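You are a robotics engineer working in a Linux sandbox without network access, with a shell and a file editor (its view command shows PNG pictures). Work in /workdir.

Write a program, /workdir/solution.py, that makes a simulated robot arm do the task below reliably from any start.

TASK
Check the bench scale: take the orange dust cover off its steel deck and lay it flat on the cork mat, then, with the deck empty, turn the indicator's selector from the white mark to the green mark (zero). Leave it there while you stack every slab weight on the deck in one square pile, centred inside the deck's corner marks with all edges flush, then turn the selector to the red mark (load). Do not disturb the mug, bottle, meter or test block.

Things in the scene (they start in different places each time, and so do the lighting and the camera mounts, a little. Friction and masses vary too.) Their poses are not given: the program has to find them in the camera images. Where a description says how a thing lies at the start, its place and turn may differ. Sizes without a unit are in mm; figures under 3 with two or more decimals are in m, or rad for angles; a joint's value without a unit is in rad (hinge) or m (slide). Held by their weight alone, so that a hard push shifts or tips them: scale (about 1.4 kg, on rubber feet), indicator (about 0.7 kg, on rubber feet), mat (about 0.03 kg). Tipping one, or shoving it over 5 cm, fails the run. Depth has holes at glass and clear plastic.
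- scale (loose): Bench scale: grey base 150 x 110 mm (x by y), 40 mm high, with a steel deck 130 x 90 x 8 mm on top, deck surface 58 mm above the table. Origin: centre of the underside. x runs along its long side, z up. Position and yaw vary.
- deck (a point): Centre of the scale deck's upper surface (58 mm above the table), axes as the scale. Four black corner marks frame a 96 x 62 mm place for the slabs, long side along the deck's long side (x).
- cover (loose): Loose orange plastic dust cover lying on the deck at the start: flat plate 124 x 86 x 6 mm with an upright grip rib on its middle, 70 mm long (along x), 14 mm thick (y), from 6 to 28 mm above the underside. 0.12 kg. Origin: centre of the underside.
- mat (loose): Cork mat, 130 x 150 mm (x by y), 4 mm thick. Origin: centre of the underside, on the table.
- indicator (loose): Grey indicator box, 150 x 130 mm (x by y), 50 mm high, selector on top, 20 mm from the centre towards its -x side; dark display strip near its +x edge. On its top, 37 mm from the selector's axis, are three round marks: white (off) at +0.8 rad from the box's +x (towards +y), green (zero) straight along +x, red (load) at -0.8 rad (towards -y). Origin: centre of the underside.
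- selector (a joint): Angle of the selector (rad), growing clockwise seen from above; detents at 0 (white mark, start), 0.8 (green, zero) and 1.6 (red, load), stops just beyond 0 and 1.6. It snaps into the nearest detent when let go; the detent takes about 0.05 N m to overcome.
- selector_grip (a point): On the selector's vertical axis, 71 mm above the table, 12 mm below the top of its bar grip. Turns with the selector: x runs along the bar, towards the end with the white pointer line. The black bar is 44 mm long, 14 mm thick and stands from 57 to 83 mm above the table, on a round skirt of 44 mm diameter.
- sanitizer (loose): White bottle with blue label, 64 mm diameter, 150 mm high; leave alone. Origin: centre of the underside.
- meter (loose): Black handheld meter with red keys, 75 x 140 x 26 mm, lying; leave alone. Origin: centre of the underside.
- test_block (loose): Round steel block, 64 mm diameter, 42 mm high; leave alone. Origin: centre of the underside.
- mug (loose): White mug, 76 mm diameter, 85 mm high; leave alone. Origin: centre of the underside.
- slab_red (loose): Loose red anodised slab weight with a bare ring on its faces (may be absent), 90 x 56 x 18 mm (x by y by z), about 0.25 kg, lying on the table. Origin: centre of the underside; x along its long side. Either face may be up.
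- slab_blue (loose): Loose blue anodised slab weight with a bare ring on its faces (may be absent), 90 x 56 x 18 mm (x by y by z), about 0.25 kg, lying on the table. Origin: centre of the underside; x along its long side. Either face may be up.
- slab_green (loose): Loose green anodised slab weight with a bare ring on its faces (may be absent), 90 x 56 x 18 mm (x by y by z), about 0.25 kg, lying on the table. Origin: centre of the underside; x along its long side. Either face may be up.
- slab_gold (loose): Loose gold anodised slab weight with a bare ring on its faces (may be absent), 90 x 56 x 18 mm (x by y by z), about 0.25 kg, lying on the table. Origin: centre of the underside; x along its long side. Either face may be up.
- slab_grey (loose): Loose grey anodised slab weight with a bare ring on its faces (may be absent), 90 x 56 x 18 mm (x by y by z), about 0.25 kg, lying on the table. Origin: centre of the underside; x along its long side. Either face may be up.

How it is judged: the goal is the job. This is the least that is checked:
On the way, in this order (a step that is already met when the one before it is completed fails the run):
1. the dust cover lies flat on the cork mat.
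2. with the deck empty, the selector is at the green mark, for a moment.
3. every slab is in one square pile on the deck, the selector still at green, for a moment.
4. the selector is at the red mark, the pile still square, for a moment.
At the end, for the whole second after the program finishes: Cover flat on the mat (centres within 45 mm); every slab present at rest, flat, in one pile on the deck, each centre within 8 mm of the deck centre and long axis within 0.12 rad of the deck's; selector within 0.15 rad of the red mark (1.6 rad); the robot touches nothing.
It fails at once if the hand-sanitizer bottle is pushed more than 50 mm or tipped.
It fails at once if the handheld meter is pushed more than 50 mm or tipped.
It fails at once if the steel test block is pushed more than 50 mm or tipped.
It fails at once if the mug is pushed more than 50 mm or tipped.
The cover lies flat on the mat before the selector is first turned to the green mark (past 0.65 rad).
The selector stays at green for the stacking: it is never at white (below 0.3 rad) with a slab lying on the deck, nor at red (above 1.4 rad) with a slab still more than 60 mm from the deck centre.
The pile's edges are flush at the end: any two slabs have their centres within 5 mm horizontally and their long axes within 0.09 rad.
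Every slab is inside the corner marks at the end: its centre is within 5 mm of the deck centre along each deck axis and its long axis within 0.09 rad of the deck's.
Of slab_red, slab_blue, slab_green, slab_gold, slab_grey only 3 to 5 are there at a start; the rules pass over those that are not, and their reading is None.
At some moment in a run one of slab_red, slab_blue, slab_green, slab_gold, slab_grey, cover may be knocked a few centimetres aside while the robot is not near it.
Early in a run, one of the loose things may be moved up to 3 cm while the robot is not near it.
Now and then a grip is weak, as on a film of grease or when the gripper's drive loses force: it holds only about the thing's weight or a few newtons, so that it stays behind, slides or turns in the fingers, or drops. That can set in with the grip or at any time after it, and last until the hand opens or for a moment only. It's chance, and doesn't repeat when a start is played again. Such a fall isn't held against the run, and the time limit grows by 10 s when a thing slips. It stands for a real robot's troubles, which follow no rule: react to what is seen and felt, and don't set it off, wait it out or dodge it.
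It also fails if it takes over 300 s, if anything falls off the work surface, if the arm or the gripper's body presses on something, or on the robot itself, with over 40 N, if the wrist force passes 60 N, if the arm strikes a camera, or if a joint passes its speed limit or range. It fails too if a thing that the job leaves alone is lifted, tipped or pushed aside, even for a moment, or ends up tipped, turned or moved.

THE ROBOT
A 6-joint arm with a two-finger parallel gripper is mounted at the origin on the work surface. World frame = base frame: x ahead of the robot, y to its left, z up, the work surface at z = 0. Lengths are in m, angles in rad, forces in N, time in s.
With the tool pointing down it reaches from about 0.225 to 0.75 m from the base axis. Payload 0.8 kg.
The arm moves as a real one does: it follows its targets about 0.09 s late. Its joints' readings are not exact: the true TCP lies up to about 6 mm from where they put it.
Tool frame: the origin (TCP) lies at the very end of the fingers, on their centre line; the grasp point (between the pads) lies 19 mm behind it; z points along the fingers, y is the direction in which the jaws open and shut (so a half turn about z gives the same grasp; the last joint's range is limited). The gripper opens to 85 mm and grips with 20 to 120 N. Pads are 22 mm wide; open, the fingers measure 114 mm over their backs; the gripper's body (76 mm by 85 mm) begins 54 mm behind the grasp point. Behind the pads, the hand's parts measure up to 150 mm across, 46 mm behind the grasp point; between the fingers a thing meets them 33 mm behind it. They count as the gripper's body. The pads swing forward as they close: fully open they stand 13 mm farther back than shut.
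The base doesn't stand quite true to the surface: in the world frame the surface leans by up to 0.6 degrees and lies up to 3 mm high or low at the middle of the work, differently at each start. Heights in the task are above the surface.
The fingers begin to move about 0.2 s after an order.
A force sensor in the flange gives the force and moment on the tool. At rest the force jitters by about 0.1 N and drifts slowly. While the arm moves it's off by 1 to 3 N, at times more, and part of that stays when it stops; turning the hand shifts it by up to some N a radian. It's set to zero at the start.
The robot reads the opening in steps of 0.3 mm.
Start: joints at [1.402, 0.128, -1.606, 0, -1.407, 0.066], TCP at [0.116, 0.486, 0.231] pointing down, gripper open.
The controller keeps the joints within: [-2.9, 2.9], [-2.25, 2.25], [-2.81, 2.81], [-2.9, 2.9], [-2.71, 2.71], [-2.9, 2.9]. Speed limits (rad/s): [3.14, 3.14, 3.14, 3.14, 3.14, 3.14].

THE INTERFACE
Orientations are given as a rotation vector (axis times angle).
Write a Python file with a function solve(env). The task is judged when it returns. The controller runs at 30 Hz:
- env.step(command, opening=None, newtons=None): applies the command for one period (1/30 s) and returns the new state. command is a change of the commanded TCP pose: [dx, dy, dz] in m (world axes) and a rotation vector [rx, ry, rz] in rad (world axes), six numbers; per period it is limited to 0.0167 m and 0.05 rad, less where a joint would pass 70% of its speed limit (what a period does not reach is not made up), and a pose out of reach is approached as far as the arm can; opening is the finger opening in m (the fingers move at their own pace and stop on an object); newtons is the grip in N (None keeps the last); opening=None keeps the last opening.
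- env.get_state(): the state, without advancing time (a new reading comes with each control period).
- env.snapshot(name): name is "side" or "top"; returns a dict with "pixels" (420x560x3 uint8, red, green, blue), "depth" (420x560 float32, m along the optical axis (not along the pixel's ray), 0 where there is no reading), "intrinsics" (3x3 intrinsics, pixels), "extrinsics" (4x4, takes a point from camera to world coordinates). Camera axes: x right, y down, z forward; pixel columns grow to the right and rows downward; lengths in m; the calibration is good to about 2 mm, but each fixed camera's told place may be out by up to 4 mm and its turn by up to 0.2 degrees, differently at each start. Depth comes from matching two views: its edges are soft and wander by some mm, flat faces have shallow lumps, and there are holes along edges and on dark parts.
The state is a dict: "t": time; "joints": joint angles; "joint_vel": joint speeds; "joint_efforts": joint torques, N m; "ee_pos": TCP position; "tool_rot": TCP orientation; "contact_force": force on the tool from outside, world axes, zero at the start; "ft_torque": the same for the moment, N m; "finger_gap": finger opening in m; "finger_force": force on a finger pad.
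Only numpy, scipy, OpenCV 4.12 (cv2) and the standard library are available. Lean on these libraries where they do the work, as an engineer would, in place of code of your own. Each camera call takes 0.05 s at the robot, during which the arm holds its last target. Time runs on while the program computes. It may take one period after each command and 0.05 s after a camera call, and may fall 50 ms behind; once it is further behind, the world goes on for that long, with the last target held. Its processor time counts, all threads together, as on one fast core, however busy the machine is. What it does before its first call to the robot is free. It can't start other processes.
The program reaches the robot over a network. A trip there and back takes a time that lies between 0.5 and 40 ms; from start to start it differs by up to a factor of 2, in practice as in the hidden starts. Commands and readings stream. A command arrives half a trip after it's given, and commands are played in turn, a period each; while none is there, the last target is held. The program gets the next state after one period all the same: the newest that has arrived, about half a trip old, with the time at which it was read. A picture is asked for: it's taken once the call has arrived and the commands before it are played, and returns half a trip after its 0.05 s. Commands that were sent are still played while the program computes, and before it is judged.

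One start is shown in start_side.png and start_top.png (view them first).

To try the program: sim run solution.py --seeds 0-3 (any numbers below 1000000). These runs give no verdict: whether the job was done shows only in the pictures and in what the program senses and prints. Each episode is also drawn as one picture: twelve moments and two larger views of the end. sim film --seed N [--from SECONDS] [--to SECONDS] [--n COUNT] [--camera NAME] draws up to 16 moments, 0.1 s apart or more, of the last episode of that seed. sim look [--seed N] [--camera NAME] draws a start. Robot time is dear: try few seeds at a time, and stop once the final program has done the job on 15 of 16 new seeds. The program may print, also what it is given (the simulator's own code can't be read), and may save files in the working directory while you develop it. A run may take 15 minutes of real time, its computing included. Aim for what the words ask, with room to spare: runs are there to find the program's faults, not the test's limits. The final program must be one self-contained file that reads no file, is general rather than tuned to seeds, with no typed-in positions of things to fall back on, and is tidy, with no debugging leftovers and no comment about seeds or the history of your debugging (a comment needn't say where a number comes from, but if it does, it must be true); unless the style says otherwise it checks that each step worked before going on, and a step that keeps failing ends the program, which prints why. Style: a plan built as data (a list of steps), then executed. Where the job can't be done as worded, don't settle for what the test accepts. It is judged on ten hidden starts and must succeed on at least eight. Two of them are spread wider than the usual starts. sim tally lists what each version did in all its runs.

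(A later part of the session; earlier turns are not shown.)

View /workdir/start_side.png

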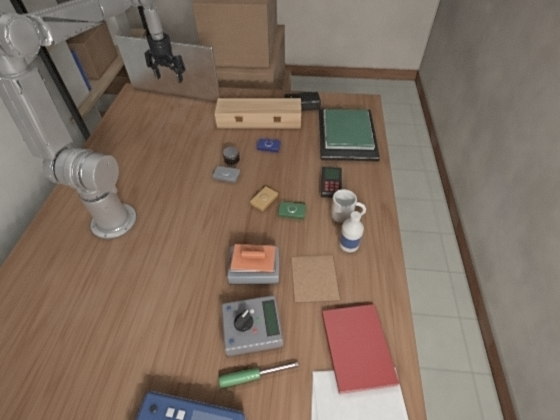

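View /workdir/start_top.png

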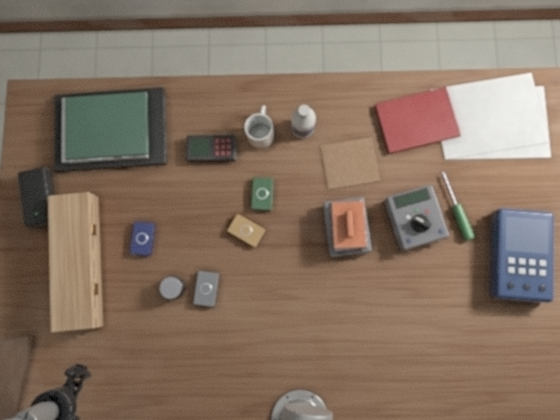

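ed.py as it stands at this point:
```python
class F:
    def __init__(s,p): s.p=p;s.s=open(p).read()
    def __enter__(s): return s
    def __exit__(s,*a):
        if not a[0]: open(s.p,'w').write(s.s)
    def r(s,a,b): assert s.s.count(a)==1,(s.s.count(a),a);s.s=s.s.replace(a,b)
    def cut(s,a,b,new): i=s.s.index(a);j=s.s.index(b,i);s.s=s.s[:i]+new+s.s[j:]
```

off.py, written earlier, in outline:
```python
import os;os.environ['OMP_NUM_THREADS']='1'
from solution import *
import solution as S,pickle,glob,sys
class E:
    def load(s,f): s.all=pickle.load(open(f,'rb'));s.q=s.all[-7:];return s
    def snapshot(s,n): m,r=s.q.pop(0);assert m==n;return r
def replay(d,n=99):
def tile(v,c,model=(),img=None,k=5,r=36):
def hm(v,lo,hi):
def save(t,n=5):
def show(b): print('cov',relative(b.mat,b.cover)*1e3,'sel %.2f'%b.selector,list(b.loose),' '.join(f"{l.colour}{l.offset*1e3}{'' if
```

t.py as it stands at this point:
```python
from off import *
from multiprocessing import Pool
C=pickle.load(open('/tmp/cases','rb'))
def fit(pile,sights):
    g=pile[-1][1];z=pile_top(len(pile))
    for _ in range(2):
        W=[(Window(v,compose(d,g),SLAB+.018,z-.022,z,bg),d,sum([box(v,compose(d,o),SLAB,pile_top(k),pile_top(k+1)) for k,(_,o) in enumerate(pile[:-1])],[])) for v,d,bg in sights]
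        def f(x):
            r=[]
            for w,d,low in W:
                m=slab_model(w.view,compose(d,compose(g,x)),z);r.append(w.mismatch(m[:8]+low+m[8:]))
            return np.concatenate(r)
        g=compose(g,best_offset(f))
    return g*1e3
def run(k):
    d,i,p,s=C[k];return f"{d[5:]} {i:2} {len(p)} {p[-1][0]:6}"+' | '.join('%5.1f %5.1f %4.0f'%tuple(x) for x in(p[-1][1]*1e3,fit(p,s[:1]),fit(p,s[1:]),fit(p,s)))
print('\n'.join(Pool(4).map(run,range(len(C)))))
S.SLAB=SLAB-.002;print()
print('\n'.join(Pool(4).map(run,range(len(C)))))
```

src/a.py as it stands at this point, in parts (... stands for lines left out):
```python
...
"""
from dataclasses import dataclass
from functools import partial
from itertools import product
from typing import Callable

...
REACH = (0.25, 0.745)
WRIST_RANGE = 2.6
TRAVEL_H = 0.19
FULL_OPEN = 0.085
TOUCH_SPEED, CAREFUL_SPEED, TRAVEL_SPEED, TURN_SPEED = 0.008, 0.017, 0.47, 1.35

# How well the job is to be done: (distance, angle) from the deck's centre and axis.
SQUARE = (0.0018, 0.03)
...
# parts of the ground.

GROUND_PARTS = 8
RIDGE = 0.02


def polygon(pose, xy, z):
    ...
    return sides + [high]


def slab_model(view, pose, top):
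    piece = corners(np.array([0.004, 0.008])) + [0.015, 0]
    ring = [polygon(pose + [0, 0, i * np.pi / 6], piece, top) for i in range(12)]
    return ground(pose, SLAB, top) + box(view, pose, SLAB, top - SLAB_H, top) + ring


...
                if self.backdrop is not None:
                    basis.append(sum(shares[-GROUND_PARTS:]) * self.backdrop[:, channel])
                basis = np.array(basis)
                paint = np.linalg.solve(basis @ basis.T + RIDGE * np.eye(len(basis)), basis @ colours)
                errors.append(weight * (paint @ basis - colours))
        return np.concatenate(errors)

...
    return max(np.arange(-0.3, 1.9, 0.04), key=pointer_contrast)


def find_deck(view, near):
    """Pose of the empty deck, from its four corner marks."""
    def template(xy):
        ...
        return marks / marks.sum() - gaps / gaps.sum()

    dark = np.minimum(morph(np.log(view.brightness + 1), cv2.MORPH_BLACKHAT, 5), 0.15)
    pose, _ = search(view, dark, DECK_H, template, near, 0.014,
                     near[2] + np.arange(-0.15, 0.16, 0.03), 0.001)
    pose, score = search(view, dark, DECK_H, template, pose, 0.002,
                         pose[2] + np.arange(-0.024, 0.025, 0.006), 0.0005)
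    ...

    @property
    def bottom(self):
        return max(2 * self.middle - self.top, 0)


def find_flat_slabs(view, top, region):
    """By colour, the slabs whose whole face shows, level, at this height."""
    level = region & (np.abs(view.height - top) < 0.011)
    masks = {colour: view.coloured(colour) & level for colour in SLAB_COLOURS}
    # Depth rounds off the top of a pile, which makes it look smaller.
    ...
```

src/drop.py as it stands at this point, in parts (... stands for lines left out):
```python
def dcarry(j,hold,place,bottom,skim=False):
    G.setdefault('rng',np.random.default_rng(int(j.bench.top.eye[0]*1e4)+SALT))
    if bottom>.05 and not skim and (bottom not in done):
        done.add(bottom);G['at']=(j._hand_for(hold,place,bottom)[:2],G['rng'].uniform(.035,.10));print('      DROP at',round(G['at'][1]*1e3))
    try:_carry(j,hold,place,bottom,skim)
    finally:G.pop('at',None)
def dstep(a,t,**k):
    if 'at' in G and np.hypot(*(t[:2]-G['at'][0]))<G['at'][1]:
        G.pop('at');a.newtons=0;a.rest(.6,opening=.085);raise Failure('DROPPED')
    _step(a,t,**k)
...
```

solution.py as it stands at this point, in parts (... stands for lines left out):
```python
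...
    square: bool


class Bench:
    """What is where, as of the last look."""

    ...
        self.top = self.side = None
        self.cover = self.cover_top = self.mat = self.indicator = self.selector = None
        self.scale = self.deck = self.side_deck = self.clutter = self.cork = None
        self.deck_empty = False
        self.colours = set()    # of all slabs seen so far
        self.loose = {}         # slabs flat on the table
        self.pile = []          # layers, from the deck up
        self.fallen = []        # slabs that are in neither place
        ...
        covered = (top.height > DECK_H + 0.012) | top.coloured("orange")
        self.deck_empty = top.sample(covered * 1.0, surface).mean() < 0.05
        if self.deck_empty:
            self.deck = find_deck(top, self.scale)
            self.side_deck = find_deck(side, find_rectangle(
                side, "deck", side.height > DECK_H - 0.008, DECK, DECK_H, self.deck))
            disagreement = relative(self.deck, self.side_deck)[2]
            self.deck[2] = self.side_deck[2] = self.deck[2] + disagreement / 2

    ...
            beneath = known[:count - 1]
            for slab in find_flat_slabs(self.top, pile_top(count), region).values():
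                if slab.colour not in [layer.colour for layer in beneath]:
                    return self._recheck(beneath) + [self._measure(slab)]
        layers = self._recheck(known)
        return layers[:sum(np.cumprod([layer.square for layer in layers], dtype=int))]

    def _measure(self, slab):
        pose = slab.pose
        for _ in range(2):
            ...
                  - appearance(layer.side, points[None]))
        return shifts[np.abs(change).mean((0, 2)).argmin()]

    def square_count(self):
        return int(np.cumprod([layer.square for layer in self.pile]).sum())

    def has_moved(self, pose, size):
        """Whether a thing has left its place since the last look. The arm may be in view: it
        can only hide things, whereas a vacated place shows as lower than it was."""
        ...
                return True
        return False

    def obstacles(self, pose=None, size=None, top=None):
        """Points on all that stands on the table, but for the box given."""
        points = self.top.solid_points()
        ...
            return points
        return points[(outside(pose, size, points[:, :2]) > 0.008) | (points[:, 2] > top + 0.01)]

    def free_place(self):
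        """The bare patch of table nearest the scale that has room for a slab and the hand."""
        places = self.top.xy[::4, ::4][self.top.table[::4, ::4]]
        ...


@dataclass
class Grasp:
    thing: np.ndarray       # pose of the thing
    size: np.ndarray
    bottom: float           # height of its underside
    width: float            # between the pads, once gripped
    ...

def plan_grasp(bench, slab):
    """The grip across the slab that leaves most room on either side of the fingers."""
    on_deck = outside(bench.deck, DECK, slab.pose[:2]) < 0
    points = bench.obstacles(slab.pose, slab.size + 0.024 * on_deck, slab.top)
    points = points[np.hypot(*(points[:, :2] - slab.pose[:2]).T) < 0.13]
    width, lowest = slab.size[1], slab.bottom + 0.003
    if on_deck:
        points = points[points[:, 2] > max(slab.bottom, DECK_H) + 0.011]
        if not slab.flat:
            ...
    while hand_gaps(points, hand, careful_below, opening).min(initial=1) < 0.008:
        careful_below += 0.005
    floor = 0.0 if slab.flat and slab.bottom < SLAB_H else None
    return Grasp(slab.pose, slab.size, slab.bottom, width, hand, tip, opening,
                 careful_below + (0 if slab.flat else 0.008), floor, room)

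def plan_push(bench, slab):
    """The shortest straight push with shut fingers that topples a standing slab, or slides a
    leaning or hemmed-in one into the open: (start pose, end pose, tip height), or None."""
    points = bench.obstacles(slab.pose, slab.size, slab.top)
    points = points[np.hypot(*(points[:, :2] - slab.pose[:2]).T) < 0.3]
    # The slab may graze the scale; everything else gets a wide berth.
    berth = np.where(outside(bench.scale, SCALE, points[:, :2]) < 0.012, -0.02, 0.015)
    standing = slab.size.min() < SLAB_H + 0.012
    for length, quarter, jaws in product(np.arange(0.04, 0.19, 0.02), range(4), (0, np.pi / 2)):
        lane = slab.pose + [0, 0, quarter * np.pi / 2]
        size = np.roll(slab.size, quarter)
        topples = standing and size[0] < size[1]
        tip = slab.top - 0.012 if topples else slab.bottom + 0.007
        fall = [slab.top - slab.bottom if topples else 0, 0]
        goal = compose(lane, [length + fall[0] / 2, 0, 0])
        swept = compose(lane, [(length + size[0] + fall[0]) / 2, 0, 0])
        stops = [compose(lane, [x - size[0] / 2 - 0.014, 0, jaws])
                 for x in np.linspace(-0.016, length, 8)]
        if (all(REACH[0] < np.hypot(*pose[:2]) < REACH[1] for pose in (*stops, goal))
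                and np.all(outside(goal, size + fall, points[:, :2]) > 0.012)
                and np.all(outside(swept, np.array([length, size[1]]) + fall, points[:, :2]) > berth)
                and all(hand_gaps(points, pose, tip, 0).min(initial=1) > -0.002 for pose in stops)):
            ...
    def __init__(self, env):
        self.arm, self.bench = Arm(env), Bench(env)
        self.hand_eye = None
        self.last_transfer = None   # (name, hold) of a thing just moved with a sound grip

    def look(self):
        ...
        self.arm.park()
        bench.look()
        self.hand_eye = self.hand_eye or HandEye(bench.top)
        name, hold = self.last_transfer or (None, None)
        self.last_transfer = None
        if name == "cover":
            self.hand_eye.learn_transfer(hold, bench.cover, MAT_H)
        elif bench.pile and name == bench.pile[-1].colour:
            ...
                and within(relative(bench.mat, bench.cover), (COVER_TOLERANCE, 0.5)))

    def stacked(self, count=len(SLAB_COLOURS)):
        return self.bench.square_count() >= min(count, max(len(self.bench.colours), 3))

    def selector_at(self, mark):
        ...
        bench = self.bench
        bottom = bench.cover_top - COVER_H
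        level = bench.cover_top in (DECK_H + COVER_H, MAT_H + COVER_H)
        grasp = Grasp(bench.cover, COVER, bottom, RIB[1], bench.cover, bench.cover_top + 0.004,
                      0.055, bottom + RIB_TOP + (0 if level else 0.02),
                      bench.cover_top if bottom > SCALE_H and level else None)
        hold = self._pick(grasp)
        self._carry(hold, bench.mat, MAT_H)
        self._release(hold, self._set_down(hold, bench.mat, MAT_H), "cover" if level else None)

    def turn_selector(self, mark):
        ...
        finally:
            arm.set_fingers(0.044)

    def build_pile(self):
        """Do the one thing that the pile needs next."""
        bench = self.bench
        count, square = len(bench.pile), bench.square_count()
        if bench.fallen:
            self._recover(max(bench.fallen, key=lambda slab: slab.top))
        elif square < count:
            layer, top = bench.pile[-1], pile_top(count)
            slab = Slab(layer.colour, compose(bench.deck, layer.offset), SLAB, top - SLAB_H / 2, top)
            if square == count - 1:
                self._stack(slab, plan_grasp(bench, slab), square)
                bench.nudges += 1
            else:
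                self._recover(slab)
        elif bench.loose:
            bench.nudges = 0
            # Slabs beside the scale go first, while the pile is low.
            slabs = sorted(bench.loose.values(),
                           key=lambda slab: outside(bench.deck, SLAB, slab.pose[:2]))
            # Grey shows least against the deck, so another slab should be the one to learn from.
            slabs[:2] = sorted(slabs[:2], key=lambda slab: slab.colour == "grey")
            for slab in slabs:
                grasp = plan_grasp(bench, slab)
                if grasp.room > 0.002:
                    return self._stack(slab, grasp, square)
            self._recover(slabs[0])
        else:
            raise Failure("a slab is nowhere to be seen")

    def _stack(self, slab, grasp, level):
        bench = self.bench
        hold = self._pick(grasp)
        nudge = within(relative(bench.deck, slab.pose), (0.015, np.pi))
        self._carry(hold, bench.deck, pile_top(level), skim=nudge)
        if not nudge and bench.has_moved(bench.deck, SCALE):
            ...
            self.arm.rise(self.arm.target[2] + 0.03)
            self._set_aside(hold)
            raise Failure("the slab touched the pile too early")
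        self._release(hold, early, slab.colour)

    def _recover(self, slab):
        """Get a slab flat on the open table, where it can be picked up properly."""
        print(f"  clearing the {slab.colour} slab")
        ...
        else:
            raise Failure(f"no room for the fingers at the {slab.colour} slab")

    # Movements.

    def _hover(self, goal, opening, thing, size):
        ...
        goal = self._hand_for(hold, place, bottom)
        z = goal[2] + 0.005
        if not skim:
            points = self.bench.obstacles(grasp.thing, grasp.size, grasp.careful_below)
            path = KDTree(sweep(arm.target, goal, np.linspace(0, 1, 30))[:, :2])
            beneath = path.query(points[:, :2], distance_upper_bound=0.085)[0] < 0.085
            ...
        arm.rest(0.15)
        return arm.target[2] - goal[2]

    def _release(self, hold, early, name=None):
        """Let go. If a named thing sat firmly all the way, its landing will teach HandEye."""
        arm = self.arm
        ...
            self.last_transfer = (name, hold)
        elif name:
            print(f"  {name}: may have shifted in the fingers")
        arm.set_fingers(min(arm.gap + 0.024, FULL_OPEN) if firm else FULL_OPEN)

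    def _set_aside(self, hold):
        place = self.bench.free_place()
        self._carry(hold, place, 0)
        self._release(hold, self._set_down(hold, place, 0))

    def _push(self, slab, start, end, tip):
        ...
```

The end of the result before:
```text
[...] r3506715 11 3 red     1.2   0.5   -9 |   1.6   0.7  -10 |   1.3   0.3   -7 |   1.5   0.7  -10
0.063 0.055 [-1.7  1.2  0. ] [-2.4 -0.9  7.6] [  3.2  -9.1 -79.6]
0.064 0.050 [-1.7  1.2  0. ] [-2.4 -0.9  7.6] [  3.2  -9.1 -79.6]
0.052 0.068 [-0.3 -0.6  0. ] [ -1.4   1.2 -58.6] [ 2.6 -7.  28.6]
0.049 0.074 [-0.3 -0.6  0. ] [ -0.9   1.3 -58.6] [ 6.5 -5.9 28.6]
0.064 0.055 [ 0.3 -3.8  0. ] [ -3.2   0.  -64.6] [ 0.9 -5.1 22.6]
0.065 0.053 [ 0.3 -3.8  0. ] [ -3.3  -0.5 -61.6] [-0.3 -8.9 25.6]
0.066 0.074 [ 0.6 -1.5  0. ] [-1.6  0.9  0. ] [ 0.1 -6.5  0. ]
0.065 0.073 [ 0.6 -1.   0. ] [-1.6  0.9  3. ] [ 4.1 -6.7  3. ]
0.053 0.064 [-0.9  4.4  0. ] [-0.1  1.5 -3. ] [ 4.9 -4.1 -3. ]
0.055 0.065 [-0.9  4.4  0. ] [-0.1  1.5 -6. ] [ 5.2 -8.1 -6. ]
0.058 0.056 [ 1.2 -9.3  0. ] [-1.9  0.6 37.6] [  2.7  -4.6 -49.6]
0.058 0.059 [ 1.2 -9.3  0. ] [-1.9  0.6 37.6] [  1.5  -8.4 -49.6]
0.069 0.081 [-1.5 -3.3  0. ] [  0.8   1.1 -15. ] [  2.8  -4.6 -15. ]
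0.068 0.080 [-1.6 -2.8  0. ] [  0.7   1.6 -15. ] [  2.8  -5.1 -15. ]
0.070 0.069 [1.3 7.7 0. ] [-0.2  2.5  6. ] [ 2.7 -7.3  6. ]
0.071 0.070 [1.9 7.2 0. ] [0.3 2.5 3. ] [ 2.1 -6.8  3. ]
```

```bash
cd /workdir; python3 - <<'E'
from ed import F
with F('src/a.py') as f:
    f.r("RIDGE = 0.02\n","")
    f.r("                paint = np.linalg.solve(basis @ basis.T + RIDGE * np.eye(len(basis)), basis @ colours)\n","                damped = basis @ basis.T + 0.02 * np.eye(len(basis))\n                paint = np.linalg.solve(damped, basis @ colours)\n")
    f.r("def slab_model(view, pose, top):","def slab_model(view, pose, top, beneath=()):")
    f.r("return ground(pose, SLAB, top) + box(view, pose, SLAB, top - SLAB_H, top) + ring","return [*ground(pose, SLAB, top), *beneath, *box(view, pose, SLAB, top - SLAB_H, top), *ring]")
    f.r("def find_deck(view, near):","def find_deck(view, near, span, turn_span):")
    f.r("near, 0.014,\n                     near[2] + np.arange(-0.15, 0.16, 0.03), 0.001)","near, span,\n                     near[2] + np.arange(-turn_span, turn_span + 0.01, 0.03), 0.001)")
with F('src/b.py') as f:
    f.cut("            self.deck = find_deck","            disagreement =","""            self.backdrops = top, side
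            self.deck = find_deck(top, self.scale, 0.010, 0.15)
            self.side_deck = find_deck(side, self.deck, 0.022, 0)
""")
    f.r("        self.deck_empty = False\n","        self.deck_empty = False\n        self.backdrops = None   # both cameras' views of the empty deck\n")
    f.r("self._measure(slab)]","self._measure(slab, beneath)]")
    f.cut("    def _measure","        passed =",'''    def _measure(self, slab, beneath):
        """Fit the top slab in both cameras, in each against that camera's idea of the deck."""
        def camera_mismatch(view, deck, backdrop):
            pose = compose(deck, offset)
            window = Window(view, pose, SLAB + 0.018, slab.bottom - 0.004, slab.top, backdrop)
            faces = [face for level, layer in enumerate(beneath)
                     for face in box(view, compose(deck, layer.offset), SLAB,
                                     pile_top(level), pile_top(level + 1))]
            return lambda x: window.mismatch(slab_model(view, compose(pose, x), slab.top, faces))

        offset = relative(self.deck, slab.pose)
        for _ in range(2):
            top = camera_mismatch(self.top, self.deck, self.backdrops[0])
            side = camera_mismatch(self.side, self.side_deck, self.backdrops[1])
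            offset = compose(offset, best_offset(lambda x: np.r_[top(x), side(x)]))
''')
    f.r("""        layers = self._recheck(known)
        return layers[:sum(np.cumprod([layer.square for layer in layers], dtype=int))]
""","""        return square_part(self._recheck(known))
""")
    f.cut("    def square_count","    def has_moved",'''    def piled_slabs(self):
        return [Slab(layer.colour, compose(self.deck, layer.offset), SLAB,
                     pile_top(level + 0.5), pile_top(level + 1))
                for level, layer in enumerate(self.pile)]

''')
    f.r("class Bench:",'''def square_part(layers):
    return list(takewhile(lambda layer: layer.square, layers))


class Bench:''')
    f.r("self.bench.square_count() >=","len(square_part(self.bench.pile)) >=")
    f.cut("    def obstacles","    def free_place",'''    def obstacles(self, but=None):
        """Points on top of all that stands on the table, but for the slab of this colour.
        Things of known shape are taken from their poses, the rest from depth."""
        scale = self.scale if self.deck is None else self.deck
        slabs = [*self.loose.values(), *self.piled_slabs(), *self.fallen]
        seen = self.top.solid_points()
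        seen = seen[outside(scale, SCALE, seen[:, :2]) > 0.012]
        for slab in slabs:
            seen = seen[(outside(slab.pose, slab.size, seen[:, :2]) > 0.012)
                        | (seen[:, 2] > slab.top + 0.012)]
        boxes = [(scale, SCALE, SCALE_H), (scale, DECK, DECK_H)]
        boxes += [(slab.pose, slab.size, slab.top) for slab in slabs if slab.colour != but]
        face = grid(0.5, 1 / 32).reshape(-1, 2)
        return np.vstack([seen] + [polygon(pose, face * size, top) for pose, size, top in boxes])

''')
    f.r("""    on_deck = outside(bench.deck, DECK, slab.pose[:2]) < 0
    points = bench.obstacles(slab.pose, slab.size + 0.024 * on_deck, slab.top)
""","    points = bench.obstacles(but=slab.colour)\n")
    f.r("    if on_deck:","    if outside(bench.deck, DECK, slab.pose[:2]) < 0:")
    f.r("bench.obstacles(slab.pose, slab.size, slab.top)","bench.obstacles(but=slab.colour)")
    f.r("self.bench.obstacles(grasp.thing, grasp.size, grasp.careful_below)","self.bench.obstacles(but=grasp.name)")
    f.r("class Grasp:\n","class Grasp:\n    name: str               # a slab's colour, or \"cover\"\n")
    f.r("Grasp(slab.pose,","Grasp(slab.colour, slab.pose,")
    f.r("""Grasp(bench.cover, COVER, bottom, RIB[1], bench.cover, bench.cover_top + 0.004,
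                      0.055,""","""Grasp("cover", bench.cover, COVER, bottom, RIB[1], bench.cover,
                      bench.cover_top + 0.004, 0.055,""")
    f.r("""    for length, quarter, jaws in product(np.arange(0.04, 0.19, 0.02), range(4), (0, np.pi / 2)):
""","""    for finger_room, length, quarter, jaws in product((0.05, 0), np.arange(0.04, 0.19, 0.02),
                                                      range(4), (0, np.pi / 2)):
""")
    f.r("        swept = compose","        wanted = size + fall + np.roll([0, finger_room], quarter)\n        swept = compose")
    f.r("outside(goal, size + fall,","outside(goal, wanted,")
    f.r("outside(bench.scale, SCALE, points[:, :2]) < 0.012, -0.02","outside(bench.deck, SCALE, points[:, :2]) < 0.001, -0.02")
    f.cut("    def build_pile","    def _stack",'''    def build_pile(self):
        """Do the one thing that the pile needs next."""
        bench = self.bench
        piled, square = bench.piled_slabs(), len(square_part(bench.pile))
        for slab in sorted(bench.fallen, key=lambda slab: -slab.top):
            if self._clear(slab):
                return
            if slab.top > DECK_H:
                raise Failure(f"no room for the fingers at the {slab.colour} slab")
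        if len(piled) > square + 1:
            self._set_aside(self._pick(plan_grasp(bench, piled[-1])))
        elif len(piled) > square:
            self._stack(plan_grasp(bench, piled[-1]), square)
            bench.nudges += 1
        else:
            bench.nudges = 0
            self._add_slab(square)

    def _add_slab(self, level):
        bench = self.bench
        # Slabs beside the scale go first, while the pile is low; grey is hard to see on the deck.
        slabs = sorted(bench.loose.values(), key=lambda slab: (
            slab.colour == "grey" and level == 0, outside(bench.deck, SLAB, slab.pose[:2])))
        for slab in slabs:
            grasp = plan_grasp(bench, slab)
            if grasp.room > ENOUGH_ROOM:
                self._stack(grasp, level)
                return
        if not any(self._clear(slab) for slab in slabs):
            raise Failure("the next slab cannot be seen, or there is no room for the fingers")

''')
    f.r("def _stack(self, slab, grasp, level)","def _stack(self, grasp, level)")
    f.r("relative(bench.deck, slab.pose), (0.015","relative(bench.deck, grasp.thing), (0.015")
    f.r("self._release(hold, early, slab.colour)","self._release(hold, early)")
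    f.r('''MAT_H), "cover" if level else None)''','''MAT_H), learn=level)''')
    f.r("self._set_down(hold, place, 0))","self._set_down(hold, place, 0), learn=False)")
    f.cut("    def _release","        arm.set_fingers(min",'''    def _release(self, hold, early, learn=True):
        """Let go. If the thing sat firmly all the way, its landing will teach HandEye."""
        arm = self.arm
        hold.released = arm.pose
        firm = abs(early) < self.hand_eye.height_margin and not arm.slipped
        if firm and learn:
            self.last_transfer = hold
        elif learn:
            print(f"  {hold.grasp.name}: may have shifted in the fingers")
''')
    f.r("# (name, hold) of a thing just moved with a sound grip","# the hold on a thing that was just moved without slipping")
    f.r("""        name, hold = self.last_transfer or (None, None)
        self.last_transfer = None
""","""        hold, self.last_transfer = self.last_transfer, None
        name = hold and hold.grasp.name
""")
    f.cut("    def _recover","    # Movements",'''    def _clear(self, slab):
        """Get a slab flat on the open table, to be picked up properly; False if there is no way."""
        grasp = plan_grasp(self.bench, slab)
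        awkward = slab.roll > 0.5 or slab.standing or grasp.room <= ENOUGH_ROOM
        if awkward and slab.bottom < SCALE_H / 2 and (push := plan_push(self.bench, slab)):
            print(f"  pushing the {slab.colour} slab clear")
            self._push(slab, *push)
        elif grasp.room > -ENOUGH_ROOM or slab.bottom > SCALE_H / 2:
            print(f"  lifting the {slab.colour} slab clear")
            self._set_aside(self._pick(grasp, any_width=not slab.flat))
        else:
            return False
        return True

''')
    f.r("    standing = slab.size.min() < SLAB_H + 0.012\n","");f.r("topples = standing and","topples = slab.standing and")
with F('src/a.py') as f:
    f.r("import product","import product, takewhile")
    f.r("FULL_OPEN = 0.085\n","FULL_OPEN = 0.085\nENOUGH_ROOM = 0.002\n")
    f.r("self.top, 0)\n","self.top, 0)\n\n    @property\n    def standing(self):\n        return self.size.min() < SLAB_H + 0.016\n")
with F('src/drop.py') as f:
    f.r("uniform(.035,.10)","uniform(.002,.03)");f.r("j._hand_for(hold,place,bottom)[:2],","j._hand_for(hold,place,bottom)[:2],")
    f.r("np.hypot(*(t[:2]-G['at'][0]))<G['at'][1]","np.hypot(*(t[:2]-G['at'][0]))<G['at'][1]+.015")
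E
sh mk; cat > t.py <<'E'
from off import *
import time
for p,I in(('data/r3394013',range(14,21)),('data/r3125999',range(14,18))):
  t=0
  for i,b in enumerate(replay(p)):
    if i in I: print(i,'%.2f'%(time.process_time()-t),end=' ');show(b)
    t=time.process_time()
for i,b in enumerate(replay('data/r2940061',3)):pass
t=time.process_time();print(plan_push(b,b.fallen[0]),plan_grasp(b,b.fallen[0]).room,time.process_time()-t)
E
python3 t.py; rm -r data/r*; sim run drop.py --seeds 7,0,10,12 | sed 's/ e \[.*//; s/cov \[[^]]*\] //'
```

```text
14 1.90 cov [ 1.7 -1.  -3.4] sel 0.82 [] red[ 1.4  1.  -3.3] gold[0.8 0.5 1.5] green[0.7 0.8 3.2] blue[0.9 0.8 6.9] grey[0.5 1.1 7.7] []
15 2.02 cov [ 1.7 -1.  -3.7] sel 0.82 [] red[ 1.4  1.  -3.3] gold[0.8 0.5 1.5] green[0.7 0.8 3.2] blue[0.9 0.8 6.9] grey[-3.1  0.7 -2. ]! []
16 2.06 cov [ 1.7 -1.  -3.8] sel 0.78 [] red[ 1.4  1.  -3.3] gold[0.8 0.5 1.5] green[0.7 0.8 3.2] blue[0.9 0.8 6.9] grey[ 1.7  0.8 -0.4]! []
17 1.61 cov [ 1.7 -1.  -3.8] sel 0.78 [] red[ 1.4  1.  -3.3] gold[0.8 0.5 1.5] green[0.7 0.8 3.2] blue[0.9 0.8 6.9] grey[-4.7  0.6 -2.1]! []
18 1.73 cov [ 1.7 -0.9 -3.8] sel 0.78 [] red[ 1.4  1.  -3.3] gold[0.8 0.5 1.5] green[0.7 0.8 3.2] blue[0.9 0.8 6.9] grey[1.5 0.8 2.5] []
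19 1.85 cov [ 1.7 -0.9 -3.6] sel 0.78 [] red[ 1.4  1.  -3.3] gold[0.8 0.5 1.5] green[0.7 0.8 3.2] blue[0.9 0.8 6.9] grey[-3.9  0.8  1.3]! []
20 1.83 cov [ 1.7 -0.9 -3.6] sel 0.82 [] red[ 1.4  1.  -3.3] gold[0.8 0.5 1.5] green[0.7 0.8 3.2] blue[0.9 0.8 6.9] grey[ 1.8  0.9 -1.2]! []
14 1.45 cov [  0.5   1.7 -10.2] sel 0.78 [] red[ 1.  -0.7 11.8] green[ 1.2 -1.5  7.9] gold[ 1.  -0.6 -4.3] grey[ 1.1 -1.5  1.9]! []
15 1.47 cov [ 0.6  1.7 -9.8] sel 0.82 [] red[ 1.  -0.7 11.8] green[ 1.2 -1.5  7.9] gold[ 1.  -0.6 -4.3] grey[-0.2 -1.1 -5.8] []
16 1.54 cov [  0.2   0.6 -10.3] sel 0.78 [] red[ 1.  -0.7 11.8] green[ 1.2 -1.5  7.9] gold[ 1.  -0.6 -4.3] grey[-2.  -0.9 -8.7] []
17 1.47 cov [  0.3   0.7 -10.2] sel 1.66 [] red[ 1.  -0.7 11.8] green[ 1.2 -1.5  7.9] gold[ 1.  -0.6 -4.3] grey[-2.  -0.9 -9.2] []
None -0.00799722680102472 0.370766995000011
seed 7: ran (301.34 s, 55.17 s of it while the program computed)
  peaks (forces smoothed over 0.04 s; joint_speed as a share of its limit): {'wrist_N': 11.14, 'joint_speed': 0.4}
  printed:
    data/r2940061
          #0 sel 0.06 ['red', 'gold', 'green', 'blue', 'grey']  []
      0.1 s: lay the cover on the mat
          pick [ 519.   134.4 -179.8] off [0. 0.] open 55 room inf touch [0.]
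      it slipped out of the fingers
          #1 sel 0.06 ['red', 'gold', 'green', 'blue', 'grey']  []
     12.2 s: lay the cover on the mat
          pick [ 519.2  135.4 -179.9] off [0. 0.] open 55 room inf touch [0.1]
          #2 sel 0.06 ['red', 'gold', 'blue', 'grey']  [('green', array([ 593. ,  206.1, -371.8]), array([90. , 56.1]), 9, 18, 0)]
     34.1 s: turn the selector to green
          #3 sel 0.82 ['red', 'gold', 'blue', 'grey']  [('green', array([ 592.5,  205.8, -372.2]), array([90.2, 56.8]), 10, 21, 3)]
     51.5 s: stack slab 1
          pick [685.9 -69.  388.7] off [0. 0.] open 84 room 14.0 touch [-1.1]
          DROP at 6
      DROPPED
          #4 sel 0.82 ['red', 'gold', 'grey'] blue[17.4 -6.8 55.6]! [('green', array([ 592.8,  205.8, -371.2]), array([90.3, 56.2]), 10, 20, 0)]
     67.8 s: stack slab 1
          pick [ 537.4  125.  -127.9] off [0. 0.] open 84 room 14.0 touch [-1.1]
      the pile moved while the slab was on its way
          #5 sel 0.82 ['red', 'gold', 'blue', 'grey']  [('green', array([ 592.9,  205.9, -375.9]), array([90. , 56.4]), 9, 19, 1)]
     86.1 s: stack slab 1
          pick [ 479.   -24.8 -175.7] off [0. 0.] open 84 room 14.0 touch [-0.1]
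          #6 sel 0.82 ['red', 'gold', 'grey'] blue[-0.6  1.4  9. ] [('green', array([ 592.6,  205.9, -382.4]), array([90. , 57.1]), 11, 22, 4)]
    104.5 s: stack slab 2
          pick [410.2 349.  109.8] off [30.  0.] open 84 room 14.0 touch [0.1]
          DROP at 20
      DROPPED
          #7 sel 0.82 ['red', 'gold', 'grey'] blue[-0.5  1.4 14.1] [('green', array([ 591.6,  207.2, -303.7]), array([90.3, 56.3]), 10, 20, 1)]
    118.1 s: stack slab 2
          pick [ 543.6  331.5 -760. ] off [-30.   6.] open 74 room 2.2 touch [-0.1]
      gold: may have shifted in the fingers
          #8 sel 0.82 ['red', 'grey'] blue[-0.5  1.4 14.1] gold[ 0.1 -0.4 -8.8] [('green', array([ 591.6,  207.1, -397.3]), array([90. , 56.6]), 10, 20, 2)]
    137.1 s: stack slab 3
          pick [ 519.5  268.4 -470.2] off [-0.  3.] open 79 room 8.3 touch [0.]
          DROP at 25
      DROPPED
          #9 sel 0.82 ['red', 'grey'] blue[-0.5  1.4 14.1] gold[ 0.2 -0.4 -8.7] [('green', array([ 593.2,  205.9, -389.2]), array([90.2, 56. ]), 9, 19, 0)]
    151.2 s: stack slab 3
          pick [538.9 302.4 251.1] off [-20.   0.] open 84 room 14.0 touch [-0.3]
          #10 sel 0.82 ['red'] blue[-0.5  1.4 14.1] gold[ 0.2 -0.4 -8.7] grey[1.2 0.5 1.3] [('green', array([ 592.8,  205.8, -377. ]), array([90.3, 56.8]), 11, 22, 2)]
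    168.9 s: stack slab 4
          pick [547.7 453.3 453.4] off [0. 0.] open 84 room 13.5 touch [-0.4]
          DROP at 23
      DROPPED
          #11 sel 0.82 ['red'] blue[-0.5  1.4 14.1]! gold[ 0.2 -0.4 -8.7] grey[ 1.5 -0.3 -0.9] [('green', array([ 592.7,  204.7, -368.9]), array([90. , 56.4]), 9, 19, 1)]
    183.8 s: stack slab 1
          pick [ 523.4  133.8 -187.4] off [0. 0.] open 84 room 14.0 touch [-0.4]
          #12 sel 0.82 ['red', 'grey'] blue[-0.5  1.4 14.1]! gold[  0.1  -0.9 -10.5] [('green', array([ 592.5,  204.9, -301.5]), array([90.1, 57. ]), 11, 21, 3)]
    201.6 s: stack slab 1
          pick [ 522.   133.5 -197. ] off [0. 0.] open 84 room 14.0 touch [-0.4]
          #13 sel 0.82 ['red', 'gold', 'grey'] blue[-0.4  0.2  8.8] [('green', array([ 592.5,  204.7, -366.2]), array([90.3, 56.6]), 10, 21, 2)]
    218.2 s: stack slab 2
          pick [ 330.1  112.2 -176.4] off [0. 0.] open 84 room 14.0 touch [0.6]
          #14 sel 0.82 ['red', 'grey'] blue[-0.4  0.2  8.8] gold[ 0.1  0.3 -5.1] [('green', array([ 592.5,  204.7, -368.2]), array([90.5, 56. ]), 10, 20, 0)]
    235.9 s: stack slab 3
          pick [ 465.5  -26.7 -174.6] off [0. 0.] open 84 room 14.0 touch [-0.1]
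          #15 sel 0.82 ['red'] blue[-0.4  0.2  8.8] gold[ 0.1  0.3 -5.1] grey[ 1.6 -0.3  0. ] [('green', array([ 592.3,  204.5, -364.5]), array([90.5, 56.5]), 11, 22, 1)]
    254.2 s: stack slab 4
          pick [545.9 370.9 698.1] off [0. 0.] open 84 room 14.0 touch [-0.5]
          #16 sel 0.82 [] blue[-0.4  0.2  8.8] gold[ 0.1  0.3 -5.1] grey[ 1.6 -0.3  0. ] red[-0.2  0.4 -1.2] [('green', array([ 592.5,  204.6, -366.3]), array([90.3, 56.5]), 10, 21, 2)]
    272.6 s: stack slab 5
      the next slab cannot be seen, or there is no room for the fingers
          #17 sel 0.82 [] blue[-0.4  0.2  8.8] gold[ 0.1  0.3 -5.1] grey[ 1.6 -0.3  0. ] red[-0.2  0.4 -1.2] [('green', array([ 592.6,  204.7, -367.7]), array([90.1, 56.3]), 10, 19, 1)]
    275.2 s: stack slab 5
      the next slab cannot be seen, or there is no room for the fingers
          #18 sel 0.82 [] blue[-0.4  0.2  8.8] gold[ 0.1  0.3 -5.1] grey[ 1.6 -0.3  0. ] red[-0.2  0.4 -1.4] [('green', array([ 592.6,  205. , -361.1]), array([90.5, 56.2]), 10, 21, 1)]
    278.1 s: stack slab 5
      the next slab cannot be seen, or there is no room for the fingers
          #19 sel 0.82 [] blue[-0.4  0.2  8.8] gold[ 0.1  0.3 -5.1] grey[ 1.6 -0.3  0. ] red[-0.2  0.4 -1. ] [('green', array([ 592.4,  204.5, -366.4]), array([90.4, 56.7]), 11, 22, 2)]
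    281.0 s: stack slab 5
      the next slab cannot be seen, or there is no room for the fingers
          #20 sel 0.82 [] blue[-0.4  0.2  8.8] gold[ 0.1  0.3 -5.1] grey[ 1.6 -0.3  0. ] red[-0.2  0.4 -1.3] [('green', array([ 592.5,  204.7, -367.1]), array([90.4, 56.1]), 10, 20, 0)]
    283.8 s: stack slab 5
      the next slab cannot be seen, or there is no room for the fingers
          #21 sel 0.82 [] blue[-0.4  0.2  8.8] gold[ 0.1  0.3 -5.1] grey[ 1.6 -0.3  0. ] red[-0.2  0.4 -1.1] [('green', array([ 592.4,  204.5, -364.8]), array([90.4, 56.4]), 11, 21, 1)]
    286.6 s: stack slab 5
      the next slab cannot be seen, or there is no room for the fingers
          #22 sel 0.82 [] blue[-0.4  0.2  8.8] gold[ 0.1  0.3 -5.1] grey[ 1.6 -0.3  0. ] red[-0.2  0.4 -1.5] [('green', array([ 592.4,  204.6, -365.6]), array([90.4, 56.7]), 11, 22, 2)]
    289.3 s: stack slab 5
      the next slab cannot be seen, or there is no room for the fingers
          #23 sel 0.82 [] blue[-0.4  0.2  8.8] gold[ 0.1  0.3 -5.1] grey[ 1.6 -0.3  0. ] red[-0.2  0.4 -1.3] [('green', array([ 592.7,  204.8, -370.2]), array([90. , 56.2]), 9, 18, 1)]
    292.4 s: stack slab 5
      the next slab cannot be seen, or there is no room for the fingers
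          #24 sel 0.82 [] blue[-0.4  0.2  8.8] gold[ 0.1  0.3 -5.1] grey[ 1.6 -0.3  0. ] red[-0.2  0.4 -1.3] [('green', array([ 592.4,  204.6, -367.4]), array([90.7, 56. ]), 10, 21, 0)]
    295.1 s: stack slab 5
      the next slab cannot be seen, or there is no room for the fingers
          #25 sel 0.82 [] blue[-0.4  0.2  8.8] gold[ 0.1  0.3 -5.1] grey[ 1.6 -0.3  0. ] red[-0.2  0.4 -0.9] [('green', array([ 592.6,  204.7, -369.1]), array([90.1, 56.2]), 10, 20, 1)]
    Stopped: could not stack slab 5: the next slab cannot be seen, or there is no room for the fingers.
seed 0: ran (316.03 s, 30.28 s of it while the program computed)
  peaks (forces smoothed over 0.04 s; joint_speed as a share of its limit): {'wrist_N': 13.84, 'joint_speed': 0.45}
  printed:
    data/r3186980
          #0 sel 0.02 ['red', 'gold', 'blue', 'grey']  []
      0.1 s: lay the cover on the mat
          pick [ 463.4   65.1 -398. ] off [0. 0.] open 55 room inf touch [2.4]
          #1 sel 0.02 ['red', 'gold', 'blue', 'grey']  []
     21.6 s: turn the selector to green
          #2 sel 0.86 ['red', 'gold', 'blue', 'grey']  []
     40.8 s: stack slab 1
          pick [ 576.8  229.5 -222.6] off [0. 0.] open 84 room 14.0 touch [1.6]
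          DROP at 24
      DROPPED
          #3 sel 0.86 ['red', 'gold', 'blue', 'grey']  []
     54.8 s: stack slab 1
          pick [ 529.7  175.9 -380.7] off [0. 3.] open 74 room 5.8 touch [1.8]
          #4 sel 0.86 ['red', 'blue', 'grey'] gold[ 1.6  2.4 -6.8]! []
     72.3 s: stack slab 1
          pick [ 464.2   69.3 -352.9] off [0. 0.] open 84 room 14.0 touch [1.8]
          #5 sel 0.86 ['red', 'blue', 'grey'] gold[ 0.1 -0.2 -2.1] []
     84.2 s: stack slab 2
          pick [ 603.7   16.1 1209.4] off [0. 0.] open 74 room 9.0 touch [1.7]
          DROP at 9
      DROPPED
          #6 sel 0.86 ['red', 'grey'] gold[ 0.1 -0.2 -2.1]! blue[ 34.6   8.6 215.7]! []
     99.0 s: stack slab 1
          pick [ 497.4   64.  -130.3] off [0. 0.] open 84 room 14.0 touch [1.7]
          #7 sel 0.86 ['red', 'blue', 'grey'] gold[ 0.6  0.  -0.5] []
    116.2 s: stack slab 2
          pick [ 411.4  -90.9 -349.6] off [0. 0.] open 84 room 14.0 touch [2.4]
      blue: may have shifted in the fingers
          #8 sel 0.86 ['red', 'grey'] gold[ 0.6  0.  -0.5] blue[ 1.1  0.2 -6.1] []
    134.1 s: stack slab 3
          pick [ 383.6  317.2 1044.4] off [-0.  6.] open 84 room 8.0 touch [1.9]
          DROP at 20
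      DROPPED
          #9 sel 0.86 ['red', 'grey'] gold[ 0.6  0.  -0.5] blue[ 1.5 -0.3  6.7] []
    147.2 s: stack slab 3
          pick [616.  358.8 190.1] off [0. 0.] open 84 room 14.0 touch [1.3]
          #10 sel 0.86 ['grey'] gold[ 0.6  0.  -0.5] blue[ 1.5 -0.3  6.7] red[-1.2  0.2 -3. ] []
    165.9 s: stack slab 4
      pushing the grey slab clear
          #11 sel 0.86 ['grey'] gold[ 0.6  0.  -0.5] blue[ 1.5 -0.3  6.7] red[-1.3  0.3  1.1] []
    183.5 s: stack slab 4
          pick [ 555.6  185.8 -329.6] off [0. 0.] open 84 room 14.0 touch [1.7]
          DROP at 17
      DROPPED
          #12 sel 0.86 ['grey'] gold[ 0.6  0.  -0.5]! blue[ 1.5 -0.3  6.7]! red[ -0.7  -1.4 -28. ] []
    196.9 s: stack slab 1
          pick [ 460.8   66.5 -374. ] off [0. 0.] open 84 room 14.0 touch [1.7]
          #13 sel 0.86 ['red', 'grey'] gold[ 0.6  0.  -0.5]! blue[  1.4  -5.2 -83.3]! []
    214.1 s: stack slab 1
          pick [ 461.4   62.2 -429.3] off [0. 0.] open 84 room 14.0 touch [1.7]
          #14 sel 0.86 ['red', 'blue', 'grey'] gold[ 0.9 -2.   7.9]! []
    230.6 s: stack slab 1
          pick [ 462.1   65.4 -338.1] off [0. 0.] open 84 room 14.0 touch [1.7]
          #15 sel 0.86 ['red', 'blue', 'grey'] gold[0.3 0.3 0.6] []
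    242.3 s: stack slab 2
          pick [522.3 221.   24.2] off [30.  0.] open 84 room 14.0 touch [1.7]
          #16 sel 0.86 ['red', 'blue'] gold[0.3 0.3 0.6] grey[ 0.8  0.8 -1.7] []
    259.8 s: stack slab 3
          pick [ 411.8  -91.  -351.8] off [0. 0.] open 84 room 14.0 touch [2.4]
      red: may have shifted in the fingers
          #17 sel 0.86 ['blue'] gold[0.3 0.3 0.6] grey[ 0.8  0.8 -1.7] red[ 0.7 -0.1 -5.5] []
    277.5 s: stack slab 4
          pick [ 281.6  117.2 -345.7] off [0. 0.] open 84 room 14.0 touch [2.6]
          #18 sel 0.86 [] gold[0.3 0.3 0.6] grey[ 0.8  0.8 -1.7] red[ 0.7 -0.1 -5.5] blue[ 1.3  0.1 -2.5] []
    295.2 s: turn the selector to red
          #19 sel 1.66 [] gold[0.3 0.3 0.6] grey[ 0.8  0.8 -1.7] red[ 0.7 -0.1 -5.5] blue[ 1.3  0.1 -2.9] []
    Done. Offsets from the deck (mm, mm, mrad): gold 0.3 0.3 1; grey 0.8 0.8 -2; red 0.7 -0.1 -5; blue 1.3 0.1 -3
seed 10: ran (235.37 s, 22.18 s of it while the program computed)
  peaks (forces smoothed over 0.04 s; joint_speed as a share of its limit): {'wrist_N': 11.4, 'joint_speed': 0.55}
  printed:
    data/r3489653
          #0 sel -0.02 ['gold', 'green', 'grey']  []
      0.1 s: lay the cover on the mat
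          pick [ 434.9  -57.8 -164.2] off [0. 0.] open 55 room inf touch [3.2]
      cover: may have shifted in the fingers
          #1 sel -0.02 ['gold', 'green', 'grey']  []
     21.7 s: turn the selector to green
          #2 sel 0.78 ['gold', 'green', 'grey']  []
     40.5 s: stack slab 1
          pick [ 431.9  310.3 1381.8] off [30.  0.] open 84 room 14.0 touch [2.]
          DROP at 16
      DROPPED
          #3 sel 0.78 ['gold', 'grey'] green[  6.3  32.4 -72.8]! []
     57.5 s: stack slab 1
          pick [ 448.4  -29.4 -319.6] off [0. 0.] open 84 room 14.0 touch [2.]
      the pile moved while the slab was on its way
          #4 sel 0.78 ['gold', 'green', 'grey']  []
     75.0 s: stack slab 1
          pick [ 497.8  107.4 -270.9] off [0. 0.] open 84 room 14.0 touch [2.4]
          #5 sel 0.78 ['gold', 'grey'] green[1.8 3.4 1.1]! []
     93.1 s: stack slab 1
          pick [ 437.   -56.4 -242.7] off [0. 0.] open 84 room 14.0 touch [2.4]
      green: may have shifted in the fingers
          #6 sel 0.78 ['gold', 'grey'] green[ 1.6  0.3 -0.7] []
    106.4 s: stack slab 2
          pick [579.  349.9 409. ] off [0. 0.] open 84 room 14.0 touch [1.7]
          DROP at 28
      DROPPED
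          #7 sel 0.78 ['gold', 'grey'] green[ 1.7  0.3 -0.3] []
    121.6 s: stack slab 2
          pick [461.8  98.1 -43.3] off [0. 0.] open 84 room 14.0 touch [2.4]
          #8 sel 0.78 ['gold'] green[ 1.7  0.3 -0.3] grey[ 0.5  0.7 -2.4] []
    139.2 s: stack slab 3
      the next slab cannot be seen, or there is no room for the fingers
          #9 sel 0.78 ['gold'] green[ 1.7  0.3 -0.3] grey[ 0.5  0.6 -3.7] []
    141.3 s: stack slab 3
      lifting the gold slab clear
          pick [ 728.8  -37.7 -732. ] off [-30.  -0.] open 64 room -1.7 touch [2.6]
          #10 sel 0.78 ['gold'] green[ 1.7  0.3 -0.3] grey[ 0.5  0.7 -3.5] []
    165.7 s: stack slab 3
          pick [ 474.3  103.5 -240.4] off [0. 0.] open 84 room 14.0 touch [2.4]
          DROP at 24
      DROPPED
          #11 sel 0.78 ['gold'] green[ 1.7  0.3 -0.3] grey[0.2 0.7 7.4] []
    179.3 s: stack slab 3
          pick [ 471.4   65.7 -980.2] off [-10.  -0.] open 84 room 14.0 touch [2.6]
          #12 sel 0.78 [] green[ 1.7  0.3 -0.3] grey[0.2 0.7 7.4] gold[ -0.9  -0.  -31.6]! []
    197.8 s: stack slab 3
          pick [ 433.5  -59.1 -275.4] off [0. 0.] open 84 room 14.0 touch [2.6]
      gold: may have shifted in the fingers
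          #13 sel 0.78 [] green[ 1.7  0.3 -0.3] grey[0.2 0.7 7.4] gold[-1.   0.1 -5.3] []
    213.4 s: turn the selector to red
          #14 sel 1.58 [] green[ 1.7  0.3 -0.3] grey[0.2 0.7 7.4] gold[-1.   0.1 -4.5] []
    Done. Offsets from the deck (mm, mm, mrad): green 1.7 0.3 -0; grey 0.2 0.7 7; gold -1.0 0.1 -5
seed 12: stopped at 310.01 s: out of time (310.01 s, 33.48 s of it while the program computed)
  peaks (forces smoothed over 0.04 s; joint_speed as a share of its limit): {'wrist_N': 11.41, 'joint_speed': 0.42}
  printed:
    data/r3135463
          #0 sel 0.06 ['red', 'gold', 'green', 'blue', 'grey']  []
      0.1 s: lay the cover on the mat
          pick [ 426.6 -129.9   77.5] off [0. 0.] open 55 room inf touch [0.8]
          #1 sel 0.06 ['red', 'gold', 'green', 'blue', 'grey']  []
     22.1 s: turn the selector to green
          #2 sel 0.86 ['red', 'gold', 'green', 'blue', 'grey']  []
     40.5 s: stack slab 1
          pick [703.4 -22.7 105.4] off [-20.  -0.] open 84 room 14.0 touch [-0.3]
          DROP at 17
      DROPPED
          #3 sel 0.86 ['red', 'gold', 'green', 'grey'] blue[  56.4   -2.2 -677.8]! []
     57.4 s: stack slab 1
          pick [ 486.2 -125.9 -524.5] off [0. 0.] open 84 room 14.0 touch [-0.3]
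      the pile moved while the slab was on its way
          #4 sel 0.86 ['red', 'gold', 'green', 'blue', 'grey']  []
     76.3 s: stack slab 1
          pick [398.9  34.   76.7] off [0. 0.] open 84 room 14.0 touch [0.2]
          #5 sel 0.86 ['red', 'gold', 'green', 'grey'] blue[  2.1   3.5 -11.8]! []
     95.3 s: stack slab 1
          pick [ 431.6 -128.5  144.5] off [0. 0.] open 84 room 14.0 touch [0.2]
          #6 sel 0.86 ['red', 'gold', 'green', 'grey'] blue[ 0.6  0.3 -1.1] []
    109.0 s: stack slab 2
          pick [543.9 196.3 379.8] off [0. 0.] open 84 room 14.0 touch [-0.4]
          DROP at 5
      it slipped out of the fingers
          #7 sel 0.86 ['red', 'gold', 'green', 'grey'] blue[ 0.6  0.3 -1.4] []
    121.3 s: stack slab 2
          pick [536.4 195.3 224.9] off [0. 0.] open 84 room 14.0 touch [-0.4]
          #8 sel 0.86 ['red', 'gold', 'grey'] blue[ 0.6  0.3 -1.4] green[ 1.2 -0.4 -6.3] []
    140.7 s: stack slab 3
          pick [  432.7   275.9 -1030.2] off [0. 0.] open 84 room 14.0 touch [-0.6]
          DROP at 25
      DROPPED
          #9 sel 0.86 ['red', 'gold', 'grey'] blue[ 0.6  0.3 -1.4]! green[  1.8  -3.8 -60.5]! []
    157.4 s: stack slab 1
          pick [ 432.4 -135.8   95.7] off [0. 0.] open 84 room 14.0 touch [-0.6]
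          #10 sel 0.86 ['red', 'gold', 'green', 'grey'] blue[   0.4   -7.4 -141. ]! []
    176.2 s: stack slab 1
          pick [ 431.6 -139.6   15.3] off [0. 0.] open 84 room 14.0 touch [-0.6]
          #11 sel 0.86 ['red', 'gold', 'green', 'grey'] blue[ 0.7  0.8 -6.9] []
    190.0 s: stack slab 2
          pick [442.3  20.  265.1] off [0. 0.] open 84 room 14.0 touch [0.2]
          #12 sel 0.86 ['red', 'green', 'grey'] blue[ 0.7  0.8 -6.9] gold[0.1 0.7 6. ] []
    208.7 s: stack slab 3
          pick [611.  -91.2  80.3] off [0. 0.] open 84 room 14.0 touch [0.]
          #13 sel 0.86 ['red', 'grey'] blue[ 0.7  0.8 -6.9] gold[0.1 0.7 6. ] green[  2.2  -0.5 -13. ]! []
    228.1 s: stack slab 3
          pick [ 432.4 -132.5  143.3] off [0. 0.] open 84 room 14.0 touch [0.]
          #14 sel 0.86 ['red', 'grey'] blue[ 0.7  0.8 -6.9] gold[0.1 0.7 6. ] green[ 0.  -0.1  1.4] []
    241.6 s: stack slab 4
          pick [ 564.   404.5 -749.8] off [0. 0.] open 84 room 14.0 touch [-1.3]
          DROP at 13
      DROPPED
          #15 sel 0.86 ['red', 'grey'] blue[ 0.7  0.8 -6.9] gold[0.1 0.7 6. ] green[1.4 1.5 4.9] []
    259.1 s: stack slab 4
          pick [458.1  -4.  300.5] off [-0.  9.] open 84 room 4.5 touch [0.3]
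          #16 sel 0.86 ['red'] blue[ 0.7  0.8 -6.9] gold[0.1 0.7 6. ] green[1.4 1.5 4.9] grey[  0.6  -0.5 -11.7] []
    277.8 s: stack slab 5
          pick [ 379.5  402.3 -557.5] off [0. 0.] open 84 room 14.0 touch [-0.9]
          DROP at 7
      DROPPED
          #17 sel 0.86 ['red'] blue[ 0.7  0.8 -6.9] gold[0.1 0.7 6. ] green[1.4 1.5 4.9] grey[  1.1  -1.5 -48.1] []
    294.9 s: stack slab 5
          pick [382.8  16.6 -91.4] off [0. 0.] open 84 room 14.0 touch [0.3]
seed 0 drawn, picture: /workdir/pics/film_19_0.png
seed 7 drawn, picture: /workdir/pics/film_19_7.png
seed 10 drawn, picture: /workdir/pics/film_19_10.png
seed 12 drawn, picture: /workdir/pics/film_19_12.png
4 run
```

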